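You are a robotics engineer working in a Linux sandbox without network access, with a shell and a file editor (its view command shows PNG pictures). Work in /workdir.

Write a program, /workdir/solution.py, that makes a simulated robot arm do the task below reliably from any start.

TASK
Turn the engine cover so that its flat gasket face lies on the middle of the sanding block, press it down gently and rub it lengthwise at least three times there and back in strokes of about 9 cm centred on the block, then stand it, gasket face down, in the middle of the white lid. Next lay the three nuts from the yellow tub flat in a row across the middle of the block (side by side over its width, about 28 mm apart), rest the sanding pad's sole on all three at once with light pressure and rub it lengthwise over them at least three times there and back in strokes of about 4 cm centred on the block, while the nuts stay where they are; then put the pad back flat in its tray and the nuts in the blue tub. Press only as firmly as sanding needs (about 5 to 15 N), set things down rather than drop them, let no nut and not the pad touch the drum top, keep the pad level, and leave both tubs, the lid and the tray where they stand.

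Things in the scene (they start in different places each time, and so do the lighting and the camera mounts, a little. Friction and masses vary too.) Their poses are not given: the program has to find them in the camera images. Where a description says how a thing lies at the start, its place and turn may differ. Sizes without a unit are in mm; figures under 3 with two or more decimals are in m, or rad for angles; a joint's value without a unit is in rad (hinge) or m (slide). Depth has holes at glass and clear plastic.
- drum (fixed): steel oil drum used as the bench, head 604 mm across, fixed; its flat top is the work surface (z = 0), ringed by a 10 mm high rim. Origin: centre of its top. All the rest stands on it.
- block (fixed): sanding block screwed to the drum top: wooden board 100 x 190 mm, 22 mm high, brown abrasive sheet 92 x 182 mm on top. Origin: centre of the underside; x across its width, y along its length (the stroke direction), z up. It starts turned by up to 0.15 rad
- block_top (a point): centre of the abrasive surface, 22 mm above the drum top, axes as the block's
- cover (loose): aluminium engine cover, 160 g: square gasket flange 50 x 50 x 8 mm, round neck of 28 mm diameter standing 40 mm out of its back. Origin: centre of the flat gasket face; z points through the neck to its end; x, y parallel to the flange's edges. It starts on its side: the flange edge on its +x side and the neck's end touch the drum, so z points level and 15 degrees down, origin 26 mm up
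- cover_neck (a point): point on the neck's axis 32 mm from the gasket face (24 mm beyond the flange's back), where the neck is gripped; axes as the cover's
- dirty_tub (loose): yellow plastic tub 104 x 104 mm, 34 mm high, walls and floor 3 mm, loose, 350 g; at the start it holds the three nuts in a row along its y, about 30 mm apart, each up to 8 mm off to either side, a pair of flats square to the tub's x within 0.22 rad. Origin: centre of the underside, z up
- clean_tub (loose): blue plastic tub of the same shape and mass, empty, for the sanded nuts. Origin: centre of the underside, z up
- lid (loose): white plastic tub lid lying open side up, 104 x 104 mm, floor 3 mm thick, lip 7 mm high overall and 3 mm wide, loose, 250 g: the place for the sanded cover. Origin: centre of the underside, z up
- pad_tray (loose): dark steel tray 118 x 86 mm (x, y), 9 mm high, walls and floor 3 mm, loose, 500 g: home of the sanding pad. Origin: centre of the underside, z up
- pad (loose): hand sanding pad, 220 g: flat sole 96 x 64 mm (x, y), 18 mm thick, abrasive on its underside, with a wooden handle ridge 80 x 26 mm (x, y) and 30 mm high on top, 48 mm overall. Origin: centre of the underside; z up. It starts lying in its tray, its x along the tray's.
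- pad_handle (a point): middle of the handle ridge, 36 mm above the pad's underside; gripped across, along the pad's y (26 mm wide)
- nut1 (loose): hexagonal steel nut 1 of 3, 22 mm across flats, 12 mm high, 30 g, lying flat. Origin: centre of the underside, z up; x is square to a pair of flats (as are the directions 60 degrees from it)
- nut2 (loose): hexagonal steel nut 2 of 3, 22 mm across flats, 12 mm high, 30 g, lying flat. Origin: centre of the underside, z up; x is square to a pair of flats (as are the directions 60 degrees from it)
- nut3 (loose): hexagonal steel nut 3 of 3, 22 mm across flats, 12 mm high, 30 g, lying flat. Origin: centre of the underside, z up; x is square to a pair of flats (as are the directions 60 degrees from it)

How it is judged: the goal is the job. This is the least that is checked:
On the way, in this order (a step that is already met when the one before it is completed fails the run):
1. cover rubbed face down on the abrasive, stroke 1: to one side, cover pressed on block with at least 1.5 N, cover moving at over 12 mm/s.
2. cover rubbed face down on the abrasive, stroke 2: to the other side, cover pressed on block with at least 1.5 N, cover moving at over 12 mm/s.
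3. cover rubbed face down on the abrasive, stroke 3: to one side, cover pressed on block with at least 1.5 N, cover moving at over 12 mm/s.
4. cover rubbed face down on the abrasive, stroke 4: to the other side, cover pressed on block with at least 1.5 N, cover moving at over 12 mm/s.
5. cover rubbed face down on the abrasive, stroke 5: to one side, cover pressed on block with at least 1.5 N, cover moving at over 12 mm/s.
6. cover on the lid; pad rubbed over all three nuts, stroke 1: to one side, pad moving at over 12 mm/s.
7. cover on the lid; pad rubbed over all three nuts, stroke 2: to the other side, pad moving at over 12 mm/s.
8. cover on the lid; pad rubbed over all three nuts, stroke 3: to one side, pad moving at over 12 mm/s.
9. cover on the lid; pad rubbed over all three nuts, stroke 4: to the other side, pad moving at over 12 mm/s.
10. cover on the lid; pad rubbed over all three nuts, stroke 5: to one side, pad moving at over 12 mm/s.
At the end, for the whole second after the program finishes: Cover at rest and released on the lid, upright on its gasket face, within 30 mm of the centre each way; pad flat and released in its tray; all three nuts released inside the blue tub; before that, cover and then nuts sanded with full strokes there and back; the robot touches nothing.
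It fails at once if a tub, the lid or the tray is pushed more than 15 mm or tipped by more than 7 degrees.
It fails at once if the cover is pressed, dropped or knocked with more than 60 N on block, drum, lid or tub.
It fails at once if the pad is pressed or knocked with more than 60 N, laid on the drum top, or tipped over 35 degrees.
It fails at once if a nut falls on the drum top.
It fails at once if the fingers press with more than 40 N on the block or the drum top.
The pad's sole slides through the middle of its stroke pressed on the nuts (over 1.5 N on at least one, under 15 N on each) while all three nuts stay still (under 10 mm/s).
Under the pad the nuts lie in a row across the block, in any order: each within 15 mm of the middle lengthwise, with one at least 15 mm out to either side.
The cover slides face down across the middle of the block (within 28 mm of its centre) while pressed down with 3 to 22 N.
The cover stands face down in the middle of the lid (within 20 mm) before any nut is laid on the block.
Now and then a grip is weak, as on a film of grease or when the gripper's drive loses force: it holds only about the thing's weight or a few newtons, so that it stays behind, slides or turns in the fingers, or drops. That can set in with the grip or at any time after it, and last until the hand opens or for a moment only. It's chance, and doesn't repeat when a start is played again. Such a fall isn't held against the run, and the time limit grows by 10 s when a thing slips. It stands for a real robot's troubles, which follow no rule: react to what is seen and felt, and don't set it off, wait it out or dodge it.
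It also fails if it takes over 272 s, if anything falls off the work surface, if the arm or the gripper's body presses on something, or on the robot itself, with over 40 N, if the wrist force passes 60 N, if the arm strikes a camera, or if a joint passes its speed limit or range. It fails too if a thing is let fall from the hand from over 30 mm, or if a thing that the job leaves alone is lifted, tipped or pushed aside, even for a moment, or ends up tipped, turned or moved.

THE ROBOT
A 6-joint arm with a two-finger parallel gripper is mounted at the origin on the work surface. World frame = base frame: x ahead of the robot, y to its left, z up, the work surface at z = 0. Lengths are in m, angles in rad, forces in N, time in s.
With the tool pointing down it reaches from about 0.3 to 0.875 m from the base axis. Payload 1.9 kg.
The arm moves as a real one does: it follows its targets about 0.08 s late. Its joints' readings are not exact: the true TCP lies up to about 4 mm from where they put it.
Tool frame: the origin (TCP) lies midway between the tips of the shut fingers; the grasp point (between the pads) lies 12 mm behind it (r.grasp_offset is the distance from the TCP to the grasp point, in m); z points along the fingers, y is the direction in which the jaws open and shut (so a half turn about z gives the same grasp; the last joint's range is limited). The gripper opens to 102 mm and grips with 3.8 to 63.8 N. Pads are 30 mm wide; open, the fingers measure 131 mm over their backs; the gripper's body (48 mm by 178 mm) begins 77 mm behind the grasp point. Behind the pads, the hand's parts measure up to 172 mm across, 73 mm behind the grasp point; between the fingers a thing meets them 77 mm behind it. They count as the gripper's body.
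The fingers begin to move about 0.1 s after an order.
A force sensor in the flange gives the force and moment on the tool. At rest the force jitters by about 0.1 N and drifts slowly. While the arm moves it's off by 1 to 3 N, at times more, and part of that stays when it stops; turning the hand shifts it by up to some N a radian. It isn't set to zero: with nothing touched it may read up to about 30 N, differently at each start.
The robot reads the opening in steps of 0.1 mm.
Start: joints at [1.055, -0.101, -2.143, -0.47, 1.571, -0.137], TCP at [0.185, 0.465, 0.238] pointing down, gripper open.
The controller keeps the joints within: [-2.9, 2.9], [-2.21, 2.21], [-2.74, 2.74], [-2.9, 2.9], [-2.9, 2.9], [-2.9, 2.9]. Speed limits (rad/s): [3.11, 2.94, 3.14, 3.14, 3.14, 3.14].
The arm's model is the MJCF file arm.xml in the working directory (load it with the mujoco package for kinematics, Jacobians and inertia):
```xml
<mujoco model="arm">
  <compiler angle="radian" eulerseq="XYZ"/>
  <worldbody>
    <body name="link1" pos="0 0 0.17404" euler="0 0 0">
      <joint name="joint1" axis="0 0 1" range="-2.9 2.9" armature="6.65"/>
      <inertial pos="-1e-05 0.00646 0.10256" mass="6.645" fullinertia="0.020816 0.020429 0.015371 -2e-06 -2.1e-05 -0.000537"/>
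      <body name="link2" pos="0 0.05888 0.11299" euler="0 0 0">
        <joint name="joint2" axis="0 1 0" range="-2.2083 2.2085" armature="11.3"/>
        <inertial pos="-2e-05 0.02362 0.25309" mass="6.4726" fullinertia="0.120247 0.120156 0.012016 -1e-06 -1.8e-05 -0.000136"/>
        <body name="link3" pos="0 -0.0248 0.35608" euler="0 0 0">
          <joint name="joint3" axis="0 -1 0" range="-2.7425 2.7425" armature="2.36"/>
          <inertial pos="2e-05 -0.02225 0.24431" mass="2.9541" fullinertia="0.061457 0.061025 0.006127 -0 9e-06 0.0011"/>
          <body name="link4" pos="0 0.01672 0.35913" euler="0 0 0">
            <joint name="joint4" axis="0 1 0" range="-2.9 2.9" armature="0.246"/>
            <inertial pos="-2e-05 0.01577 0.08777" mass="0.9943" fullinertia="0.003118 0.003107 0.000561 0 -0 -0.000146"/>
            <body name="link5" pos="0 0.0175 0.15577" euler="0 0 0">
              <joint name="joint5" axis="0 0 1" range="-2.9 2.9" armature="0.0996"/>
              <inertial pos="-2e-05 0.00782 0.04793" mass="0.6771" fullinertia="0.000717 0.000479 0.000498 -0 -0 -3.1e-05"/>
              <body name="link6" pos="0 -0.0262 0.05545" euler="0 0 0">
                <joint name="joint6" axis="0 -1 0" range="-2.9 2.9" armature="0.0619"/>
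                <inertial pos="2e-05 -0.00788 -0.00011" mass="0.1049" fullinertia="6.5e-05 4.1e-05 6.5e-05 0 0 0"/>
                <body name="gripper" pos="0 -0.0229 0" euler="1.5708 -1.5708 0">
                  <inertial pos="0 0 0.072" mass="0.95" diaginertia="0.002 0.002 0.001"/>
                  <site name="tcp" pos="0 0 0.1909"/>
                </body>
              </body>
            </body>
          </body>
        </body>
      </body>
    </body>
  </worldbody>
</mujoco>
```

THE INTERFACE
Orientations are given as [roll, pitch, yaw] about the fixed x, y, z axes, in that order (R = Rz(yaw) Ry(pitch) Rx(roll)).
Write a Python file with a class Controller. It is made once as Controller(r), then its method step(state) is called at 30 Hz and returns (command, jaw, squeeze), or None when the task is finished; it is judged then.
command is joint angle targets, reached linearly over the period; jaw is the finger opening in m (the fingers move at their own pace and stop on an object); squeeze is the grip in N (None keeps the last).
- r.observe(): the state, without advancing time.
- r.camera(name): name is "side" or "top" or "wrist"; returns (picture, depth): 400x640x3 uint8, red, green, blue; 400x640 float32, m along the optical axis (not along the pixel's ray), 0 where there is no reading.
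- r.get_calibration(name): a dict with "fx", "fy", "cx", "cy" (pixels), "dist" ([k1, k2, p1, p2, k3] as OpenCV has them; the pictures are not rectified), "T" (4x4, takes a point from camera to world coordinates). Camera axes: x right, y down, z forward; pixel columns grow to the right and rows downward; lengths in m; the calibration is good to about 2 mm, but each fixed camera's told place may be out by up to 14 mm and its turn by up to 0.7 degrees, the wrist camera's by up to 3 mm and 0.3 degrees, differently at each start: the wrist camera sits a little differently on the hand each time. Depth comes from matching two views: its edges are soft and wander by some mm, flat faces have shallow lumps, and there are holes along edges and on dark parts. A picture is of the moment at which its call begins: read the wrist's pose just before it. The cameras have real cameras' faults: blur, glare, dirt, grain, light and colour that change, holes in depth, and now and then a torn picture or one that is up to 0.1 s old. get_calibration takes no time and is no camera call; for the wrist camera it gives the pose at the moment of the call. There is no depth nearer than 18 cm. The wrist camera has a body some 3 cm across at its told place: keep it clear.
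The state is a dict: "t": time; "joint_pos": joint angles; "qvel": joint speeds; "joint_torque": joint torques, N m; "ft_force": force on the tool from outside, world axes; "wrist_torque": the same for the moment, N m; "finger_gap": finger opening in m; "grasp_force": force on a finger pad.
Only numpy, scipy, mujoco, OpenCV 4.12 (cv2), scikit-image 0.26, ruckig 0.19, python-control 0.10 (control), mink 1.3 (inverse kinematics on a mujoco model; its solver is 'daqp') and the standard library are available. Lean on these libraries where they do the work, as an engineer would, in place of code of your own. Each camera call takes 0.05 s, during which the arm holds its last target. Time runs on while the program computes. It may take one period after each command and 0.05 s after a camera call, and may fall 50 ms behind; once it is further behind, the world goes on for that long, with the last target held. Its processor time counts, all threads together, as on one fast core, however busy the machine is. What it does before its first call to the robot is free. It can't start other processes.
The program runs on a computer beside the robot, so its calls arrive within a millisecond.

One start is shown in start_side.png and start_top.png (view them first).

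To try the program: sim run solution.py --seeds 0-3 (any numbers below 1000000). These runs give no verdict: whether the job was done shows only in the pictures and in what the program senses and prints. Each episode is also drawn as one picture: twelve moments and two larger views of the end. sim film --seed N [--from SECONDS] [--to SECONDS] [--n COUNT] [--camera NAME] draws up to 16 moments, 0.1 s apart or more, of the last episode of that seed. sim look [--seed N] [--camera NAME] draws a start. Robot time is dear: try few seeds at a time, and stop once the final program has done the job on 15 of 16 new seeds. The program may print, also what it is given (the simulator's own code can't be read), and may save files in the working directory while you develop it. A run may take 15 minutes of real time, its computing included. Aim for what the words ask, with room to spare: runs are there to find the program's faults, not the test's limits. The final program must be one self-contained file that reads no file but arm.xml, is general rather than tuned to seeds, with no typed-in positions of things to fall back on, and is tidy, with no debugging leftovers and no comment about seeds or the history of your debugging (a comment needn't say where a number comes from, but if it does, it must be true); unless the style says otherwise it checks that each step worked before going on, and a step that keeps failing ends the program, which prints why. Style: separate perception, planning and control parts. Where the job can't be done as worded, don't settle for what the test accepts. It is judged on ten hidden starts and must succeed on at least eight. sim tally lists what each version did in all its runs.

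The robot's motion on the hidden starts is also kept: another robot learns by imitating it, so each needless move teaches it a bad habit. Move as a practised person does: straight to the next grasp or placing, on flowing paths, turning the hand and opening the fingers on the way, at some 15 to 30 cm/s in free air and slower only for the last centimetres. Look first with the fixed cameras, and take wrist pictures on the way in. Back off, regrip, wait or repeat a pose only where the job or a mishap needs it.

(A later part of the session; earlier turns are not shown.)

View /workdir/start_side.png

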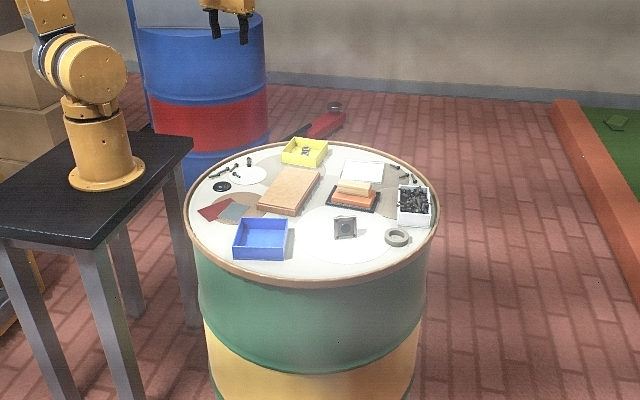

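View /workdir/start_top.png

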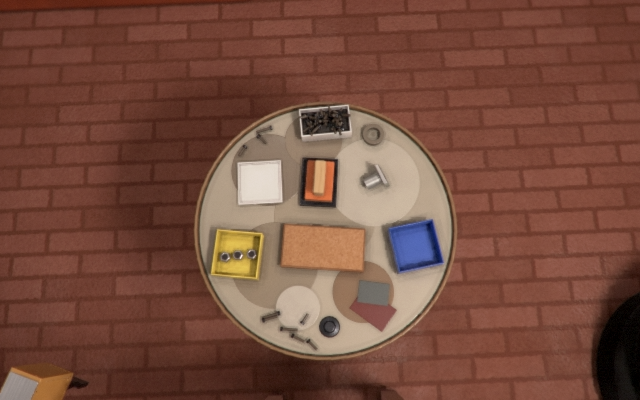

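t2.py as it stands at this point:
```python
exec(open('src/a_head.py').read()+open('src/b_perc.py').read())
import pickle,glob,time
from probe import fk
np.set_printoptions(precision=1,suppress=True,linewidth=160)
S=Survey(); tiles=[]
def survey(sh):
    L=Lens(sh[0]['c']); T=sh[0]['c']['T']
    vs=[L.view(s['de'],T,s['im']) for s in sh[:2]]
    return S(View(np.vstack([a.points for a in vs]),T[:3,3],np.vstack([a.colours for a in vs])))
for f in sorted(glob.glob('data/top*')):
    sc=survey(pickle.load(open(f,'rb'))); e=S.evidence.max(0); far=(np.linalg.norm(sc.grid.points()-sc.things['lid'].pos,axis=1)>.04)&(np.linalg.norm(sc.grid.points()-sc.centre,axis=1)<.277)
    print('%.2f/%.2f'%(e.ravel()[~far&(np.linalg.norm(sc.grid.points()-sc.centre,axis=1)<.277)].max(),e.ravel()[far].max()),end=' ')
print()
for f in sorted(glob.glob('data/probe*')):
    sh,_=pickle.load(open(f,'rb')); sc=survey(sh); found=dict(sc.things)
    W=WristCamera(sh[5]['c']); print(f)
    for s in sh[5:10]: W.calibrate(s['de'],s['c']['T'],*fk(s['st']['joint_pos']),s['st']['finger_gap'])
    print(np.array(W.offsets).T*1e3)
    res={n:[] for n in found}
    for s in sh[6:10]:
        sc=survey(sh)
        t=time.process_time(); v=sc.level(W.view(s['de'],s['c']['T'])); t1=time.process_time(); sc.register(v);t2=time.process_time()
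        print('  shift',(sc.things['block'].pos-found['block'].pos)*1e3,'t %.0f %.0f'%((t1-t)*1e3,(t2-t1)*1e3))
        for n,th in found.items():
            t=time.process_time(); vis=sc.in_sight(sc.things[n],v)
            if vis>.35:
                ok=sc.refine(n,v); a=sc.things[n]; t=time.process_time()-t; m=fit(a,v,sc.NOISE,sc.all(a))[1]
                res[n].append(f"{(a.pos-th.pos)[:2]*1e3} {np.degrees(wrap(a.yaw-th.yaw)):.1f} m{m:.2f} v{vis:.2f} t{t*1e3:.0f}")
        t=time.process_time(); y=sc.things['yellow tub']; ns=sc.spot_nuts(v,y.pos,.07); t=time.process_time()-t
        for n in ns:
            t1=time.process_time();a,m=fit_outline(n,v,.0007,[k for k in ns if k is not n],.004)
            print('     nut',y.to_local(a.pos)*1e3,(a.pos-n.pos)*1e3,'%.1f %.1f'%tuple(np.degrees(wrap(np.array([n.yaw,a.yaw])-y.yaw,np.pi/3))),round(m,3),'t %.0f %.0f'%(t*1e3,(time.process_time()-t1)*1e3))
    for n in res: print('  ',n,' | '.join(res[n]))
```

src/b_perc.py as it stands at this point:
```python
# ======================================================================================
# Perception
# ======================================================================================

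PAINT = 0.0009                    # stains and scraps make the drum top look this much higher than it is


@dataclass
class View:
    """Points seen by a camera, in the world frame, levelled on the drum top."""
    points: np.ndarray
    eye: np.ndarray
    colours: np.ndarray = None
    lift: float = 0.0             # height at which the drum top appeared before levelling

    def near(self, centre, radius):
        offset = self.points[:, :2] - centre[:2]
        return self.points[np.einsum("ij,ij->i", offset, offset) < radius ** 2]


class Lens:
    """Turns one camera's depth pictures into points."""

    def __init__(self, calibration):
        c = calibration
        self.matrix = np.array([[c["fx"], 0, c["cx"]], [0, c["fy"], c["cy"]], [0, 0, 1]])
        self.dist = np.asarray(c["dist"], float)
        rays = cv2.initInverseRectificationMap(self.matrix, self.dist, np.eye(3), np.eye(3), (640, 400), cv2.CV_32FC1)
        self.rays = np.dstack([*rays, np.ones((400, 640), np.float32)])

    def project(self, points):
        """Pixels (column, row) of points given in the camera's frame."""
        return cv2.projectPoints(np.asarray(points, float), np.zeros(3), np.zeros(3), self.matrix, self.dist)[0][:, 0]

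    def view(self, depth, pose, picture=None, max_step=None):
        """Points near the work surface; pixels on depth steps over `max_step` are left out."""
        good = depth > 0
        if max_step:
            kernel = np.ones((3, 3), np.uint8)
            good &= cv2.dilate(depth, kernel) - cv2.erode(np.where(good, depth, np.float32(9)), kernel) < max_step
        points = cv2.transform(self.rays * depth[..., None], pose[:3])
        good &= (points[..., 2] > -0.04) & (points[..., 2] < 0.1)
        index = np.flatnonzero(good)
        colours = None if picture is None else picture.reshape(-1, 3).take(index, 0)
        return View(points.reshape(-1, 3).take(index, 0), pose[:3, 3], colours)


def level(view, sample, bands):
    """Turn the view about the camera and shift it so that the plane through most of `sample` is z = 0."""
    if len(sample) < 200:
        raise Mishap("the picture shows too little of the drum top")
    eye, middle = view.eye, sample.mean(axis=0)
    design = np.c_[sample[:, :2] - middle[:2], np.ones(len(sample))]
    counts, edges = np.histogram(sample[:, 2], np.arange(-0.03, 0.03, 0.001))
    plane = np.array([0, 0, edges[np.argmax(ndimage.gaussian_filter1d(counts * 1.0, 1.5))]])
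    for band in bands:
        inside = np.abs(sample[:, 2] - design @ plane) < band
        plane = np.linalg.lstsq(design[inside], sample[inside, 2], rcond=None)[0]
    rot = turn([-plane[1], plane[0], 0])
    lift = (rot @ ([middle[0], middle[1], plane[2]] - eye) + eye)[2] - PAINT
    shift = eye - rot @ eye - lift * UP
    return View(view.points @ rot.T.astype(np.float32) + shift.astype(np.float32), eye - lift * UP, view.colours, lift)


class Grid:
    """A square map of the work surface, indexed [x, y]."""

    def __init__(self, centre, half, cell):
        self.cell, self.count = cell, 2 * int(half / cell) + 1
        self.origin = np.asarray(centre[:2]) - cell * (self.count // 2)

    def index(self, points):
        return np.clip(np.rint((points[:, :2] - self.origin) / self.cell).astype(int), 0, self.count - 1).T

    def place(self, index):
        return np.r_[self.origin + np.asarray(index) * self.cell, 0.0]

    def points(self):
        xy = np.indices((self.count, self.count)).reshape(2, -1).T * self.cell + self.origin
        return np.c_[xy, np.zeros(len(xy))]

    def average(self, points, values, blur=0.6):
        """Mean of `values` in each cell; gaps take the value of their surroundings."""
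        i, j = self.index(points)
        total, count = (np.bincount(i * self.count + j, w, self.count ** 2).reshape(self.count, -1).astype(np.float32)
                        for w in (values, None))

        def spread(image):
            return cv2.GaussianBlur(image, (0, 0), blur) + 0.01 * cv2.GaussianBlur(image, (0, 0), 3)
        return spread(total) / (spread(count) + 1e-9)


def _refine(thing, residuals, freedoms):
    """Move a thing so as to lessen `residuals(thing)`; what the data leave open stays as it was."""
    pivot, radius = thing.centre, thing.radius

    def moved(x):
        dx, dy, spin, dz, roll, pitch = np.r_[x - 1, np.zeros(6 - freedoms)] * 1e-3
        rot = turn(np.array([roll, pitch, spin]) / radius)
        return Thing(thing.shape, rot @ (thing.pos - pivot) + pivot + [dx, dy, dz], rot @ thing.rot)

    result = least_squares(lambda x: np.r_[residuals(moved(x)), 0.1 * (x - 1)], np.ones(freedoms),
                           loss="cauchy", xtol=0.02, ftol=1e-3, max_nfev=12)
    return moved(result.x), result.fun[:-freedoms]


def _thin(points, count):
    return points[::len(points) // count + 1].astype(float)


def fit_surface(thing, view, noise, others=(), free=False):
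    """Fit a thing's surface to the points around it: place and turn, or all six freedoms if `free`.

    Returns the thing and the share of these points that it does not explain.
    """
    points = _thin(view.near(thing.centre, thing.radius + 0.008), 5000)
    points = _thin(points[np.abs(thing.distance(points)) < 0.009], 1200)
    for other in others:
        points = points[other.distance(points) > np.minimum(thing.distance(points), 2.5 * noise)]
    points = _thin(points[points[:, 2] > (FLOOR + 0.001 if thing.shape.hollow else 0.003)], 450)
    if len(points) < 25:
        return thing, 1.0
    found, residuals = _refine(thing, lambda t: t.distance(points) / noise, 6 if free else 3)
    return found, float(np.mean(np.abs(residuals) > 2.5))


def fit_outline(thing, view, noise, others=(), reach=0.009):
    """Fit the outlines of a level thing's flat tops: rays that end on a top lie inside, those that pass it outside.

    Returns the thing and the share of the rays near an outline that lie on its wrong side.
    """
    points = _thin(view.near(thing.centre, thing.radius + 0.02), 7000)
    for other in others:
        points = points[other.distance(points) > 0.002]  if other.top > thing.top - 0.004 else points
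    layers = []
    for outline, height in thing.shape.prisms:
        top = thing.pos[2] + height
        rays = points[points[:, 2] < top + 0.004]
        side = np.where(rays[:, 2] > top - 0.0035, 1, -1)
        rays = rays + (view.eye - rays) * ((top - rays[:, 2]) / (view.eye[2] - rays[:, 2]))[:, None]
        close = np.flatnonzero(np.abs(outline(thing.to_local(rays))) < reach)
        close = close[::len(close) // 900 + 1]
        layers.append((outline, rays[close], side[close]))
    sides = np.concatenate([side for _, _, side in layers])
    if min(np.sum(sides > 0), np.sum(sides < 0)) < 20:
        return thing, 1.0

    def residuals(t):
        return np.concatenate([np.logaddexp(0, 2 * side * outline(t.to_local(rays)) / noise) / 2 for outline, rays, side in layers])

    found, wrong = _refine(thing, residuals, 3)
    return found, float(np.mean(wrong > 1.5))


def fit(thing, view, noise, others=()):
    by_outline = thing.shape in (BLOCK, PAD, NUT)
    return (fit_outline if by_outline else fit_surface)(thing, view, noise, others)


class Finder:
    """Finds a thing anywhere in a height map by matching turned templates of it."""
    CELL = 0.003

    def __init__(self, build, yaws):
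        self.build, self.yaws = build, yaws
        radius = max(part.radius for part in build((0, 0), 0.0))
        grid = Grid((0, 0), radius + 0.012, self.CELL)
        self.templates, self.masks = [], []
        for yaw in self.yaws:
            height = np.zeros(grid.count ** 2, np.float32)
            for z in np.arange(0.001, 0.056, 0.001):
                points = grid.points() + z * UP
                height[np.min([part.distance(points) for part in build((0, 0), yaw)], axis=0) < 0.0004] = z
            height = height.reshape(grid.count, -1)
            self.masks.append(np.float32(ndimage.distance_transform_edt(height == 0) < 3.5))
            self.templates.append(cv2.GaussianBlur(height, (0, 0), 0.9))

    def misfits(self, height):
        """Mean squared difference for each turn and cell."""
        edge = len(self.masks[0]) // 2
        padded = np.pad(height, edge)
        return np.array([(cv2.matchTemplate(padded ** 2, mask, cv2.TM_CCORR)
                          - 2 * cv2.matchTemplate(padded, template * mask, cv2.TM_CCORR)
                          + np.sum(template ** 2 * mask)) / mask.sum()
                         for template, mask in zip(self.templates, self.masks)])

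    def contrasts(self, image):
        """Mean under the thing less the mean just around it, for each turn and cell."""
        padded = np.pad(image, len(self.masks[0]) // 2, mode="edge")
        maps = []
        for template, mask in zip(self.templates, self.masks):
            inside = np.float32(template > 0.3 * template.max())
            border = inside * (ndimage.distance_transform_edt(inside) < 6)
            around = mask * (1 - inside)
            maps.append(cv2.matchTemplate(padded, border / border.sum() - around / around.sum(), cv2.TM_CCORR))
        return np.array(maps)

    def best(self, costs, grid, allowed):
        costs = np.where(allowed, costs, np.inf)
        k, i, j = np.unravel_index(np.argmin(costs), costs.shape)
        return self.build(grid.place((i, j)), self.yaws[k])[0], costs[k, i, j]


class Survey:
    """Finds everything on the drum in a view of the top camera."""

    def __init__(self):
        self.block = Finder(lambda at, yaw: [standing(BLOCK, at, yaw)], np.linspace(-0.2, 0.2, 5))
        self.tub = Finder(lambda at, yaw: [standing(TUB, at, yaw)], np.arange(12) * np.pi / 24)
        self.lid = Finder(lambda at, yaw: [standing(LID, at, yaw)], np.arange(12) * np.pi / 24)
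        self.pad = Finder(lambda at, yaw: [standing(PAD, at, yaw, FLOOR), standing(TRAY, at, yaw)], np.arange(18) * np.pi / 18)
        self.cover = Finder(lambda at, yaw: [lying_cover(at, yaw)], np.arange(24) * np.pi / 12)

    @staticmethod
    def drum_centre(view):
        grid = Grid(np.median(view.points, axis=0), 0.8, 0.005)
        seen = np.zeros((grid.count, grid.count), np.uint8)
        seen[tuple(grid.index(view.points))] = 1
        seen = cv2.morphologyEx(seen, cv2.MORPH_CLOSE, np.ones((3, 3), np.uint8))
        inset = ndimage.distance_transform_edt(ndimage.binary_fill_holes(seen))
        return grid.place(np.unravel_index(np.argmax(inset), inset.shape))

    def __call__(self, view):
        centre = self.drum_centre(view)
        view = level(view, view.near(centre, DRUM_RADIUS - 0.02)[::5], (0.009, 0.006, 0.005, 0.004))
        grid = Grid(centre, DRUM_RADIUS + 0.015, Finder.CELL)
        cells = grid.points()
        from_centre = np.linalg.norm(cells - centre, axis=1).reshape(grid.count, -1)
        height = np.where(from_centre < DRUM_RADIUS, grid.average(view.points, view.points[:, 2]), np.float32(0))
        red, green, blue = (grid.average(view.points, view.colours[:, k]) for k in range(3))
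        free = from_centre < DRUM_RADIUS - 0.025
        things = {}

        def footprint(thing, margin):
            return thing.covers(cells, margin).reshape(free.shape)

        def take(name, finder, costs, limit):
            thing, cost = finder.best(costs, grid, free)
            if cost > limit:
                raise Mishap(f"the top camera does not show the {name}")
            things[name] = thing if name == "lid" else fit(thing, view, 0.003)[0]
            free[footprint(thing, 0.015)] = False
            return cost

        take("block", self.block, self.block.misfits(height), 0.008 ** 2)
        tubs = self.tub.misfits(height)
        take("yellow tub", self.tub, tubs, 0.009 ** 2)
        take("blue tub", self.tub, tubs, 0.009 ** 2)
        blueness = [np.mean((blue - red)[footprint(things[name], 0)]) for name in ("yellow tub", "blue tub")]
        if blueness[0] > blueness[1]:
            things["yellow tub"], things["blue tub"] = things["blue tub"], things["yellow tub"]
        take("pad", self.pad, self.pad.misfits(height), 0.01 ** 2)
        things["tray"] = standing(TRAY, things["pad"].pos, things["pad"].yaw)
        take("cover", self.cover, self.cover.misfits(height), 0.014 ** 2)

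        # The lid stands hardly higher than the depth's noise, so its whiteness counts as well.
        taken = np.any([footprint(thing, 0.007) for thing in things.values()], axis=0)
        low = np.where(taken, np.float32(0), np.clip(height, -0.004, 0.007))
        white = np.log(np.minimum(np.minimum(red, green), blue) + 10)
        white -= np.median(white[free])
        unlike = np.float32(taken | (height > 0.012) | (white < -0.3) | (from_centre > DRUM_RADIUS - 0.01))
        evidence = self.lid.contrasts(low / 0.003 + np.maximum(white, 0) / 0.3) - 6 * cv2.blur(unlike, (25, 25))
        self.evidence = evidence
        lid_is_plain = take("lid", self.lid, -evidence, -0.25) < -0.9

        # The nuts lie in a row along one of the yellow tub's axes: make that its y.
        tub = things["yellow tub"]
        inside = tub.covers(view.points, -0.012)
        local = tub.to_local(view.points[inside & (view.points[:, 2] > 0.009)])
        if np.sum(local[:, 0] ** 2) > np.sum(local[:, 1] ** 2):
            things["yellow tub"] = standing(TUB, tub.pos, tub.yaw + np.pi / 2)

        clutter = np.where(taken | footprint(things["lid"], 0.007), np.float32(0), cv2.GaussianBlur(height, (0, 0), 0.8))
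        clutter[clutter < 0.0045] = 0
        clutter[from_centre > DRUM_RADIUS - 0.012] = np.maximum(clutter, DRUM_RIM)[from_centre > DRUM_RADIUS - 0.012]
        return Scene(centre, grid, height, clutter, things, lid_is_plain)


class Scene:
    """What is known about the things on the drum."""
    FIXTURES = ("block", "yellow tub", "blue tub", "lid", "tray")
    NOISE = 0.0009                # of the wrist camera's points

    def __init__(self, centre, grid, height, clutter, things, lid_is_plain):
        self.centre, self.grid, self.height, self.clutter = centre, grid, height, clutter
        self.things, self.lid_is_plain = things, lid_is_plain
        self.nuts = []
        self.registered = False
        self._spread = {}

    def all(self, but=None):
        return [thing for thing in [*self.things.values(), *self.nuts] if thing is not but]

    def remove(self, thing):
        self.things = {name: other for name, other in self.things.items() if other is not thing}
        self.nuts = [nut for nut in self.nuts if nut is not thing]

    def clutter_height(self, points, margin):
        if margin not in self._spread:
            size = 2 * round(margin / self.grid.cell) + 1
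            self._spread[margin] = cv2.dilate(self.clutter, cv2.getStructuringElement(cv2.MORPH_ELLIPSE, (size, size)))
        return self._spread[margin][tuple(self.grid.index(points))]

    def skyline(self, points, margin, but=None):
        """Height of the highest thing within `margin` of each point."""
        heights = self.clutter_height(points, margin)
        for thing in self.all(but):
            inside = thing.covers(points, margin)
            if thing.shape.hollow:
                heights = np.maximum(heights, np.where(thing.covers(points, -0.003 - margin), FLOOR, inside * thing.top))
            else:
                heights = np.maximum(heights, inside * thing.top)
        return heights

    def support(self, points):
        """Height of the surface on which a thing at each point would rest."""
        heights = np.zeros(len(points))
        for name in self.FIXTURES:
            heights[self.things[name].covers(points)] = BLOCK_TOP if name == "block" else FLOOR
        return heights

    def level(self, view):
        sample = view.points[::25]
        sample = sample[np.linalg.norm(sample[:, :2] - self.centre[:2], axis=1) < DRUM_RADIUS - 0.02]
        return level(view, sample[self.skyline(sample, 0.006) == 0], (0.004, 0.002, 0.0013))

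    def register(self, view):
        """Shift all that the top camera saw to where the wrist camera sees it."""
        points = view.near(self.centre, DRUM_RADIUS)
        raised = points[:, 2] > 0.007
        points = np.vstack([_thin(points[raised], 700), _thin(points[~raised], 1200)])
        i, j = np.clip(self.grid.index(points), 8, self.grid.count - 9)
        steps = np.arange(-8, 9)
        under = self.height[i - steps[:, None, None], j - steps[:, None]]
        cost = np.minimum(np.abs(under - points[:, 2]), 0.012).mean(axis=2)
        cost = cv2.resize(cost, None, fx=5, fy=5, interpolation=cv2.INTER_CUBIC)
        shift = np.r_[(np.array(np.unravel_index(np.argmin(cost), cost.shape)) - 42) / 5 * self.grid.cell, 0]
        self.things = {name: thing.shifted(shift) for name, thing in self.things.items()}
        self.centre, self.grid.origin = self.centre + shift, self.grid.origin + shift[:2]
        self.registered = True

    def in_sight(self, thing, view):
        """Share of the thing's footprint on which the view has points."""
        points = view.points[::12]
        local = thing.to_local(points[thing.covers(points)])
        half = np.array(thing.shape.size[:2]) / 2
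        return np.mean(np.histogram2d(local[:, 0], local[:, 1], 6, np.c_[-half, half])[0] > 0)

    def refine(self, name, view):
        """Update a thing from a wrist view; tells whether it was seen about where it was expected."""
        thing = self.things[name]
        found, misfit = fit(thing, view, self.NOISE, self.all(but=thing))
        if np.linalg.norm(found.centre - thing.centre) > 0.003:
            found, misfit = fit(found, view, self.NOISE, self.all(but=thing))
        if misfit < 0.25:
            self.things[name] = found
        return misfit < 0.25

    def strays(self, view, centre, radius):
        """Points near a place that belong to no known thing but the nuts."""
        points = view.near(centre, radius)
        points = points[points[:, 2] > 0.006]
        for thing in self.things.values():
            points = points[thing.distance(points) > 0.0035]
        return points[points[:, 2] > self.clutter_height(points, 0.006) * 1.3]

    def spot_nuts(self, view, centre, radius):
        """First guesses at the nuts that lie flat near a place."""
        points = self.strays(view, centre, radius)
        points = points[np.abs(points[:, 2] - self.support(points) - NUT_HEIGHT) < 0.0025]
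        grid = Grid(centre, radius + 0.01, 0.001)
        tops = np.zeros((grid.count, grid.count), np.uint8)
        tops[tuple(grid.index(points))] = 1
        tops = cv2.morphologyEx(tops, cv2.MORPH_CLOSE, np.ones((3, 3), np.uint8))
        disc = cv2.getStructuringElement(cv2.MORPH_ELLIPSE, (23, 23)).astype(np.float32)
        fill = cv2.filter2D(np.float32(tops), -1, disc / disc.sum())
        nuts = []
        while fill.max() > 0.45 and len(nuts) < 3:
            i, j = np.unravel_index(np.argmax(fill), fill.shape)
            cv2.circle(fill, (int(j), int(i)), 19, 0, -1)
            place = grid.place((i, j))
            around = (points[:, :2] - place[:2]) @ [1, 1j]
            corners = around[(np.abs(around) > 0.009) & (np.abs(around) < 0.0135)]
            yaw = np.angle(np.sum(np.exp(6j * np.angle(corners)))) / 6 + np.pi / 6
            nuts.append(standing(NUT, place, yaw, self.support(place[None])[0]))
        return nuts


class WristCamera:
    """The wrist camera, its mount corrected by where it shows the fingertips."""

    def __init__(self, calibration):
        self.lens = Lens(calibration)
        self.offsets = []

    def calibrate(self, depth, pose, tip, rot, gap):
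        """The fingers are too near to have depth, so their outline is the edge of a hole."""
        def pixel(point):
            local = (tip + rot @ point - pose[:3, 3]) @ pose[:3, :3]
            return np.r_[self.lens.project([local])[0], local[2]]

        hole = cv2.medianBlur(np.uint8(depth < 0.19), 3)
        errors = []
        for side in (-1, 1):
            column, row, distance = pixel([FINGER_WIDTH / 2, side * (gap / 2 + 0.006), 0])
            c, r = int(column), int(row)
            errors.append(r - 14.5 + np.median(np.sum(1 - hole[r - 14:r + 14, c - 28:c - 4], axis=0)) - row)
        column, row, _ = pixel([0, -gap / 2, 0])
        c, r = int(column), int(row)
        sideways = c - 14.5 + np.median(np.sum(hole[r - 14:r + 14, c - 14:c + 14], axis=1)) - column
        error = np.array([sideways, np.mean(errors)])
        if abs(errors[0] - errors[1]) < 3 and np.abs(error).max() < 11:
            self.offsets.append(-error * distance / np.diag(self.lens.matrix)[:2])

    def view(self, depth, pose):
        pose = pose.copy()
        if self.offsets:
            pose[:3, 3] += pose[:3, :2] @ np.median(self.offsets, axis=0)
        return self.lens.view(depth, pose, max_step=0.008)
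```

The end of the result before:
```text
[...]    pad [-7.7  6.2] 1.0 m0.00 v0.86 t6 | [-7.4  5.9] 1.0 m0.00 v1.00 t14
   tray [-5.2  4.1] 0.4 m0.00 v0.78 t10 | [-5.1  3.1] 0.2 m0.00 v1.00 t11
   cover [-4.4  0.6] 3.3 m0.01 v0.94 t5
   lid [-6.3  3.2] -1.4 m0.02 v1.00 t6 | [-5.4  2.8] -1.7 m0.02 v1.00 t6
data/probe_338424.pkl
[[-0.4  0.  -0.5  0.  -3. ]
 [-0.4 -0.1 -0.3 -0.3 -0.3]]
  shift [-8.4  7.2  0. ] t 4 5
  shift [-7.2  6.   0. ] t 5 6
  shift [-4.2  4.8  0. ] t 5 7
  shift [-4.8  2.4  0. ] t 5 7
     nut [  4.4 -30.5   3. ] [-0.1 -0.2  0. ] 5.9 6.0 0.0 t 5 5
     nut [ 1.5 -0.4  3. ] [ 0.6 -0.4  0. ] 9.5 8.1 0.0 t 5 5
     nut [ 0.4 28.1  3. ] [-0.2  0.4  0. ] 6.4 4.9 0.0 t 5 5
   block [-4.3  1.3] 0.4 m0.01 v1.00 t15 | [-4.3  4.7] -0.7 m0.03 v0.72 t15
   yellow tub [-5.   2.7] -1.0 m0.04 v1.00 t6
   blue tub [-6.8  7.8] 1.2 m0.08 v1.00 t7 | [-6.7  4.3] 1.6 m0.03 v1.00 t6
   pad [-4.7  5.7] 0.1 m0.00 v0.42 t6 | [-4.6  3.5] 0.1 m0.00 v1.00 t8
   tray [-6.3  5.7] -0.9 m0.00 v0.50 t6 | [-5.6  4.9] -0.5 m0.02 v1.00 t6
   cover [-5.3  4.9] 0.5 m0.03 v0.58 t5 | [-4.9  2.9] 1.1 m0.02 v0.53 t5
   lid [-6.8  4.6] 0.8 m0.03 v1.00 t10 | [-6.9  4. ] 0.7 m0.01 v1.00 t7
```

```bash
cd /workdir; python - <<'E'
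s=open('src/b_perc.py').read()
a=s.index('def level(view'); b=s.index('class Grid')
s=s[:a]+'''def level(view, sample, bands):
    """Correct the view's heights so that the plane through most of `sample` is the drum top."""
    if len(sample) < 200:
        raise Mishap("the picture shows too little of the drum top")
    middle = sample[:, :2].mean(axis=0)
    design = np.c_[sample[:, :2] - middle, np.ones(len(sample))]
    counts, edges = np.histogram(sample[:, 2], np.arange(-0.03, 0.03, 0.001))
    plane = np.array([0, 0, edges[np.argmax(ndimage.gaussian_filter1d(counts * 1.0, 1.5))]])
    for band in bands:
        inside = np.abs(sample[:, 2] - design @ plane) < band
        plane = np.linalg.lstsq(design[inside], sample[inside, 2], rcond=None)[0]
    lift = plane[2] - PAINT
    points = view.points.copy()
    points[:, 2] -= (points[:, :2] - middle) @ plane[:2] + lift
    return View(points, view.eye - lift * UP, view.colours, lift)


'''+s[b:]
s=s.replace("self.evidence = evidence","self.evidence = evidence; self.unlike=unlike; self.white=white")
open('src/b_perc.py','w').write(s)
E
OMP_NUM_THREADS=1 OPENBLAS_NUM_THREADS=1 python t2.py | grep -v nut; cat >> t2.py <<'E'
o=[]
for f in np.array(sorted(glob.glob('data/top*')))[[4,8,1]]:
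    sc=survey(pickle.load(open(f,'rb'))); o.append(np.hstack([S.unlike*255,S.white*200+128,S.evidence.max(0)*100+100])[::-1])
cv2.imwrite('m.png',cv2.resize(np.clip(np.vstack(o),0,255),None,fx=2,fy=2))
E
python t2.py >/dev/null
```

View /workdir/m.png

```text
1.51/0.59 0.69/0.44 1.78/0.74 1.38/0.52 1.32/0.57 0.36/0.33 1.44/0.54 1.49/0.52 1.18/0.58 1.38/0.45 1.47/0.61 1.32/0.70 1.72/0.69 1.49/0.65 1.41/0.56 1.42/0.71 1.74/0.71 1.73/0.58 1.26/0.72 1.34/0.65 
data/probe_307883.pkl
[[ 1.6  1.3  1.5  2.   1.5]
 [-1.3 -1.3 -1.3 -1.3 -1.3]]
  shift [  6.  -15.6   0. ] t 5 6
  shift [  7.2 -16.8   0. ] t 6 7
  shift [  7.2 -15.6   0. ] t 6 7
  shift [  6.6 -16.8   0. ] t 6 7
   block [  8.4 -18. ] 0.4 m0.01 v1.00 t9 | [ 10.  -15.8] -0.5 m0.01 v0.69 t17
   yellow tub [  8. -15.] 0.6 m0.09 v0.89 t7
   blue tub [  7.7 -16.5] -0.2 m0.06 v1.00 t5 | [  7.6 -16.7] 0.4 m0.04 v1.00 t6
   pad [  9.5 -16.2] -0.6 m0.00 v0.61 t11 | [  8.2 -16.8] -0.1 m0.00 v0.89 t8
   tray [  8.  -17.8] -1.8 m0.00 v0.61 t8 | [  8.7 -20.1] -1.6 m0.02 v0.97 t12
   cover [  4.6 -17.5] -2.0 m0.02 v0.39 t5 | [  5.9 -16.4] -0.6 m0.02 v0.56 t5
   lid [  7.2 -15.4] -0.3 m0.01 v1.00 t6 | [  7.4 -15.3] -0.1 m0.01 v0.58 t6
data/probe_310579.pkl
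[[-1.4 -3.2 -0.9 -1.4 -1. ]
 [ 1.1  1.2  1.1  1.2  1.1]]
  shift [4.2 1.8 0. ] t 5 6
  shift [4.8 1.2 0. ] t 5 7
  shift [5.4 3.  0. ] t 6 7
  shift [ 6.6 -0.6  0. ] t 6 7
   block [ 5.8 -3.3] 1.0 m0.01 v1.00 t15 | [5.9 0.8] 0.6 m0.01 v0.67 t8
   yellow tub [8.5 2.5] 2.1 m0.04 v0.39 t12 | [9.1 2.2] 2.6 m0.05 v1.00 t11
   blue tub [4.2 1.8] 0.7 m0.06 v1.00 t5 | [ 4.4 -1.3] 0.3 m0.04 v1.00 t6
   pad [1.9 3.2] 2.5 m0.00 v0.81 t7 | [2.1 2.1] 1.9 m0.00 v1.00 t7
   tray [3.3 0.6] 1.3 m0.01 v0.92 t6 | [2.9 0.2] 1.3 m0.01 v1.00 t7
   cover [5.5 2.5] 1.5 m0.00 v0.89 t6 | [5.3 2. ] 2.0 m0.01 v0.64 t5
   lid [5.5 3. ] -0.2 m0.01 v1.00 t5 | [5.6 3.8] -0.1 m0.01 v1.00 t11
data/probe_326325.pkl
[[-1.1 -0.9 -0.9 -0.9 -1. ]
 [-2.1 -1.5 -2.1 -2.1 -2.1]]
  shift [-15.    0.6   0. ] t 5 6
  shift [-16.2   0.6   0. ] t 6 7
  shift [-13.2  -1.2   0. ] t 6 7
  shift [-12.6  -0.6   0. ] t 6 7
   block [-12.2  -0.7] 0.7 m0.00 v1.00 t9 | [-12.4   1.2] 0.2 m0.01 v0.72 t8
   yellow tub [-12.8   1. ] 0.4 m0.03 v1.00 t7
   blue tub [-13.6   0.9] -0.4 m0.06 v1.00 t5 | [-14.1  -1.3] -0.6 m0.04 v1.00 t13
   pad [-13.5   1.3] 1.3 m0.00 v0.86 t8 | [-12.4   1.4] 1.5 m0.00 v1.00 t14
   tray [-12.5   0.4] 0.9 m0.02 v0.78 t7 | [-10.6  -0.7] 0.6 m0.01 v1.00 t11
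   cover [-11.2  -0.3] 2.1 m0.01 v0.94 t6
   lid [-12.   -2.3] -1.0 m0.01 v1.00 t7 | [-11.5  -2.3] -1.5 m0.04 v1.00 t7
data/probe_338424.pkl
[[-0.4  0.  -0.5  0.  -3. ]
 [-0.4 -0.1 -0.3 -0.3 -0.3]]
  shift [-3.6 13.2  0. ] t 5 6
  shift [-4.2 13.2  0. ] t 6 6
  shift [-1.8 12.6  0. ] t 6 7
  shift [-3.  11.4  0. ] t 6 7
   block [-1.3  7.9] 0.1 m0.01 v1.00 t17 | [-1.7 12.4] -0.4 m0.03 v0.72 t17
   yellow tub [-1.4 11.3] -1.2 m0.04 v1.00 t6
   blue tub [-4.4 13. ] -0.5 m0.06 v1.00 t6 | [-4.  11.3] 1.3 m0.06 v1.00 t6
   pad [-1.6 12.3] 0.9 m0.00 v0.42 t6 | [-1.4 11.1] 1.5 m0.00 v1.00 t9
   tray [-2.7 12.3] 0.2 m0.01 v0.47 t6 | [-2.9 12.5] -0.1 m0.01 v1.00 t6
   cover [-2.5 12.3] 0.7 m0.02 v0.61 t6 | [-2. 12.] 1.2 m0.02 v0.61 t5
   lid [-4.7 11.9] 0.9 m0.01 v1.00 t6 | [-4.6 12.3] 0.6 m0.02 v1.00 t6
[ WARN:0@10.409] global loadsave.cpp:1063 imwrite_ Unsupported depth image for selected encoder is fallbacked to CV_8U.
```

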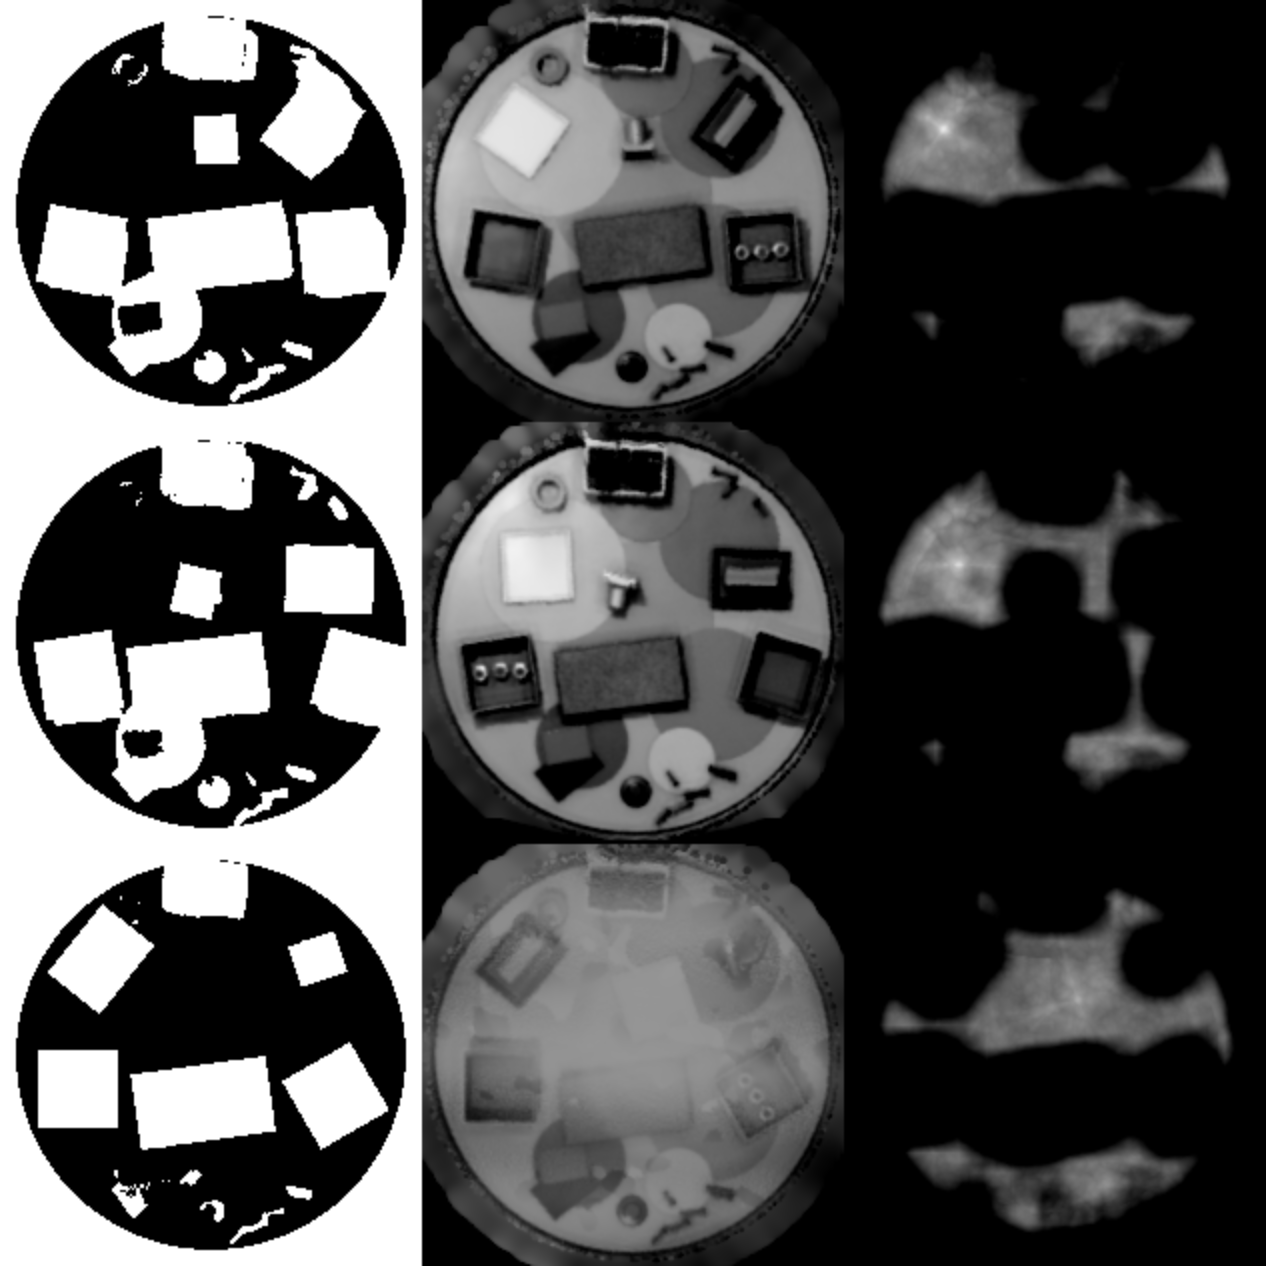

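```bash
cd /workdir; sed -i 's/np.clip(self.grid.index(points), 8, self.grid.count - 9)/np.clip(self.grid.index(points), 11, self.grid.count - 12)/; s/steps = np.arange(-8, 9)/steps = np.arange(-11, 12)/; s/cost.shape)) - 42) \/ 5/cost.shape)) - 57) \/ 5/' src/b_perc.py; sed -i 's/\[\[4,8,1\]\]/[[5]]/' t2.py; python t2.py >/dev/null
```

View /workdir/m.png

```text
[ WARN:0@9.676] global loadsave.cpp:1063 imwrite_ Unsupported depth image for selected encoder is fallbacked to CV_8U.
```

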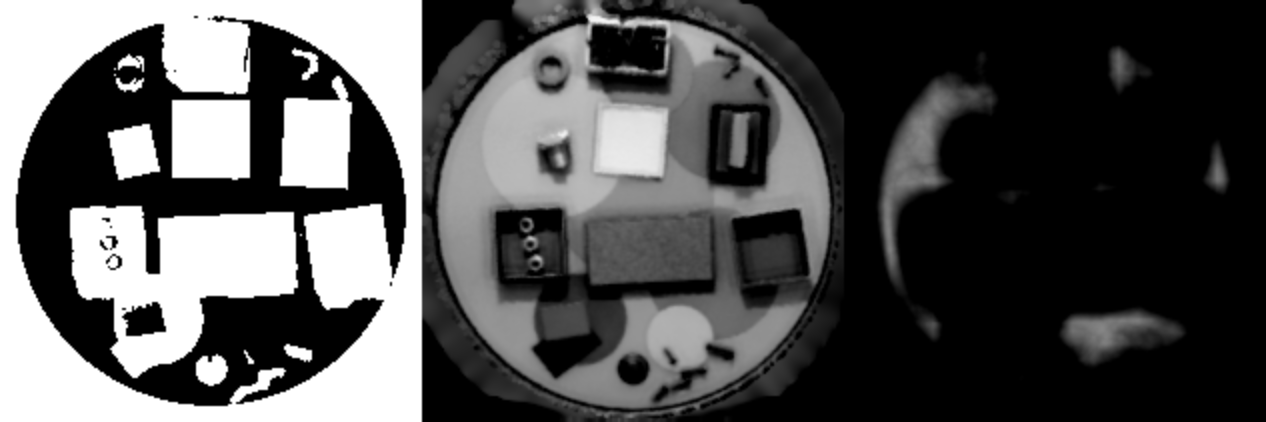

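```bash
cd /workdir; python - <<'E'
s=open('src/b_perc.py').read()
a=s.index('        grid = Grid((0, 0), radius + 0.012'); b=s.index('    def misfits')
s=s[:a]+'''        grid = Grid((0, 0), radius + 0.012, self.CELL)
        fine = Grid((0, 0), radius + 0.012, 0.001)
        points = fine.points()
        height = np.zeros(len(points), np.float32)
        for z in np.arange(0.001, 0.056, 0.001):
            height[np.min([part.distance(points + z * UP) for part in build((0, 0), 0.0)], axis=0) < 0.0009] = z
        height = height.reshape(fine.count, -1)
        blurred = cv2.GaussianBlur(height, (0, 0), 2.7)
        mask = np.float32(ndimage.distance_transform_edt(height == 0) < 10)
        lookups = [tuple(fine.index(grid.points() @ rot_z(yaw))) for yaw in yaws]
        self.templates = [blurred[lookup].reshape(grid.count, -1) for lookup in lookups]
        self.masks = [mask[lookup].reshape(grid.count, -1) for lookup in lookups]

'''+s[b:]
s=s.replace('"""Mean squared difference for each turn and cell."""','"""Squared difference for each turn and cell, as a share of that on the bare drum."""')
s=s.replace('''                          - 2 * cv2.matchTemplate(padded, template * mask, cv2.TM_CCORR)
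                          + np.sum(template ** 2 * mask)) / mask.sum()''','''                          - 2 * cv2.matchTemplate(padded, template * mask, cv2.TM_CCORR))
                         / np.sum(template ** 2 * mask) + 1''')
for x in ['0.008 ** 2','0.009 ** 2','0.01 ** 2','0.014 ** 2']: s=s.replace(x,'0.6')
s=s.replace("            return cost\n","            self.dbg.append((name[:2],round(float(cost),2),round(float(finder.best(costs, grid, free)[1]),2)))\n            return cost\n").replace("        things = {}\n","        things = {}; self.dbg=[]\n")
open('src/b_perc.py','w').write(s)
s=open('t2.py').read()
s=s[:s.index("for f in sorted(glob.glob('data/top")]+'''for f in sorted(glob.glob('data/top*')):
    sc=survey(pickle.load(open(f,'rb'))); print(*S.dbg, round(np.degrees(azimuth(sc.things['cover'].rot[:,2]))))
'''
open('t4.py','w').write(s)
E
python t4.py
```

```text
('bl', 0.02, 0.42) ('ye', 0.17, 0.37) ('bl', 0.37, 0.59) ('pa', 0.02, 0.3) ('co', 0.07, 0.45) ('li', -1.49, -0.46) -92
('bl', 0.02, 0.43) ('ye', 0.14, 0.33) ('bl', 0.33, 0.64) ('pa', 0.02, 0.29) ('co', 0.05, 0.42) ('li', -0.7, -0.44) 71
('bl', 0.02, 0.43) ('ye', 0.14, 0.38) ('bl', 0.38, 0.66) ('pa', 0.02, 0.27) ('co', 0.06, 0.46) ('li', -1.75, -0.45) -142
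('bl', 0.02, 0.41) ('ye', 0.28, 0.37) ('bl', 0.37, 0.67) ('pa', 0.02, 0.29) ('co', 0.05, 0.44) ('li', -1.39, -0.42) 29
('bl', 0.02, 0.37) ('ye', 0.21, 0.41) ('bl', 0.41, 0.61) ('pa', 0.02, 0.28) ('co', 0.04, 0.43) ('li', -1.33, -0.33) -2
('bl', 0.03, 0.4) ('ye', 0.16, 0.35) ('bl', 0.35, 0.65) ('pa', 0.02, 0.26) ('co', 0.07, 0.42) ('li', -1.24, -0.32) 167
('bl', 0.02, 0.44) ('ye', 0.21, 0.35) ('bl', 0.35, 0.56) ('pa', 0.02, 0.26) ('co', 0.1, 0.43) ('li', -1.45, -0.54) 167
('bl', 0.01, 0.44) ('ye', 0.21, 0.25) ('bl', 0.25, 0.61) ('pa', 0.02, 0.26) ('co', 0.07, 0.42) ('li', -1.5, -0.42) 130
('bl', 0.02, 0.43) ('ye', 0.18, 0.32) ('bl', 0.32, 0.61) ('pa', 0.02, 0.29) ('co', 0.08, 0.44) ('li', -1.2, -0.58) -167
('bl', 0.01, 0.43) ('ye', 0.21, 0.32) ('bl', 0.32, 0.6) ('pa', 0.02, 0.26) ('co', 0.15, 0.44) ('li', -1.39, -0.41) 177
('bl', 0.02, 0.45) ('ye', 0.18, 0.27) ('bl', 0.27, 0.62) ('pa', 0.01, 0.26) ('co', 0.06, 0.44) ('li', -1.5, -0.45) 115
('bl', 0.02, 0.42) ('ye', 0.19, 0.37) ('bl', 0.37, 0.61) ('pa', 0.02, 0.3) ('co', 0.08, 0.43) ('li', -1.32, -0.47) -107
('bl', 0.02, 0.41) ('ye', 0.19, 0.29) ('bl', 0.29, 0.59) ('pa', 0.02, 0.27) ('co', 0.06, 0.44) ('li', -1.75, -0.38) -160
('bl', 0.01, 0.44) ('ye', 0.28, 0.37) ('bl', 0.37, 0.62) ('pa', 0.01, 0.28) ('co', 0.09, 0.47) ('li', -1.52, -0.39) 110
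('bl', 0.01, 0.44) ('ye', 0.22, 0.39) ('bl', 0.39, 0.7) ('pa', 0.02, 0.27) ('co', 0.12, 0.43) ('li', -1.43, -0.41) -133
('bl', 0.02, 0.43) ('ye', 0.26, 0.28) ('bl', 0.28, 0.65) ('pa', 0.02, 0.26) ('co', 0.1, 0.46) ('li', -1.42, -0.43) 121
('bl', 0.02, 0.42) ('ye', 0.14, 0.29) ('bl', 0.29, 0.64) ('pa', 0.02, 0.27) ('co', 0.06, 0.39) ('li', -1.74, -0.41) -1
('bl', 0.01, 0.45) ('ye', 0.18, 0.32) ('bl', 0.32, 0.61) ('pa', 0.01, 0.25) ('co', 0.03, 0.41) ('li', -1.74, -0.39) 56
('bl', 0.02, 0.42) ('ye', 0.15, 0.27) ('bl', 0.27, 0.64) ('pa', 0.02, 0.28) ('co', 0.09, 0.45) ('li', -1.28, -0.36) -135
('bl', 0.02, 0.44) ('ye', 0.23, 0.29) ('bl', 0.29, 0.58) ('pa', 0.02, 0.28) ('co', 0.12, 0.43) ('li', -1.37, -0.36) -131
```

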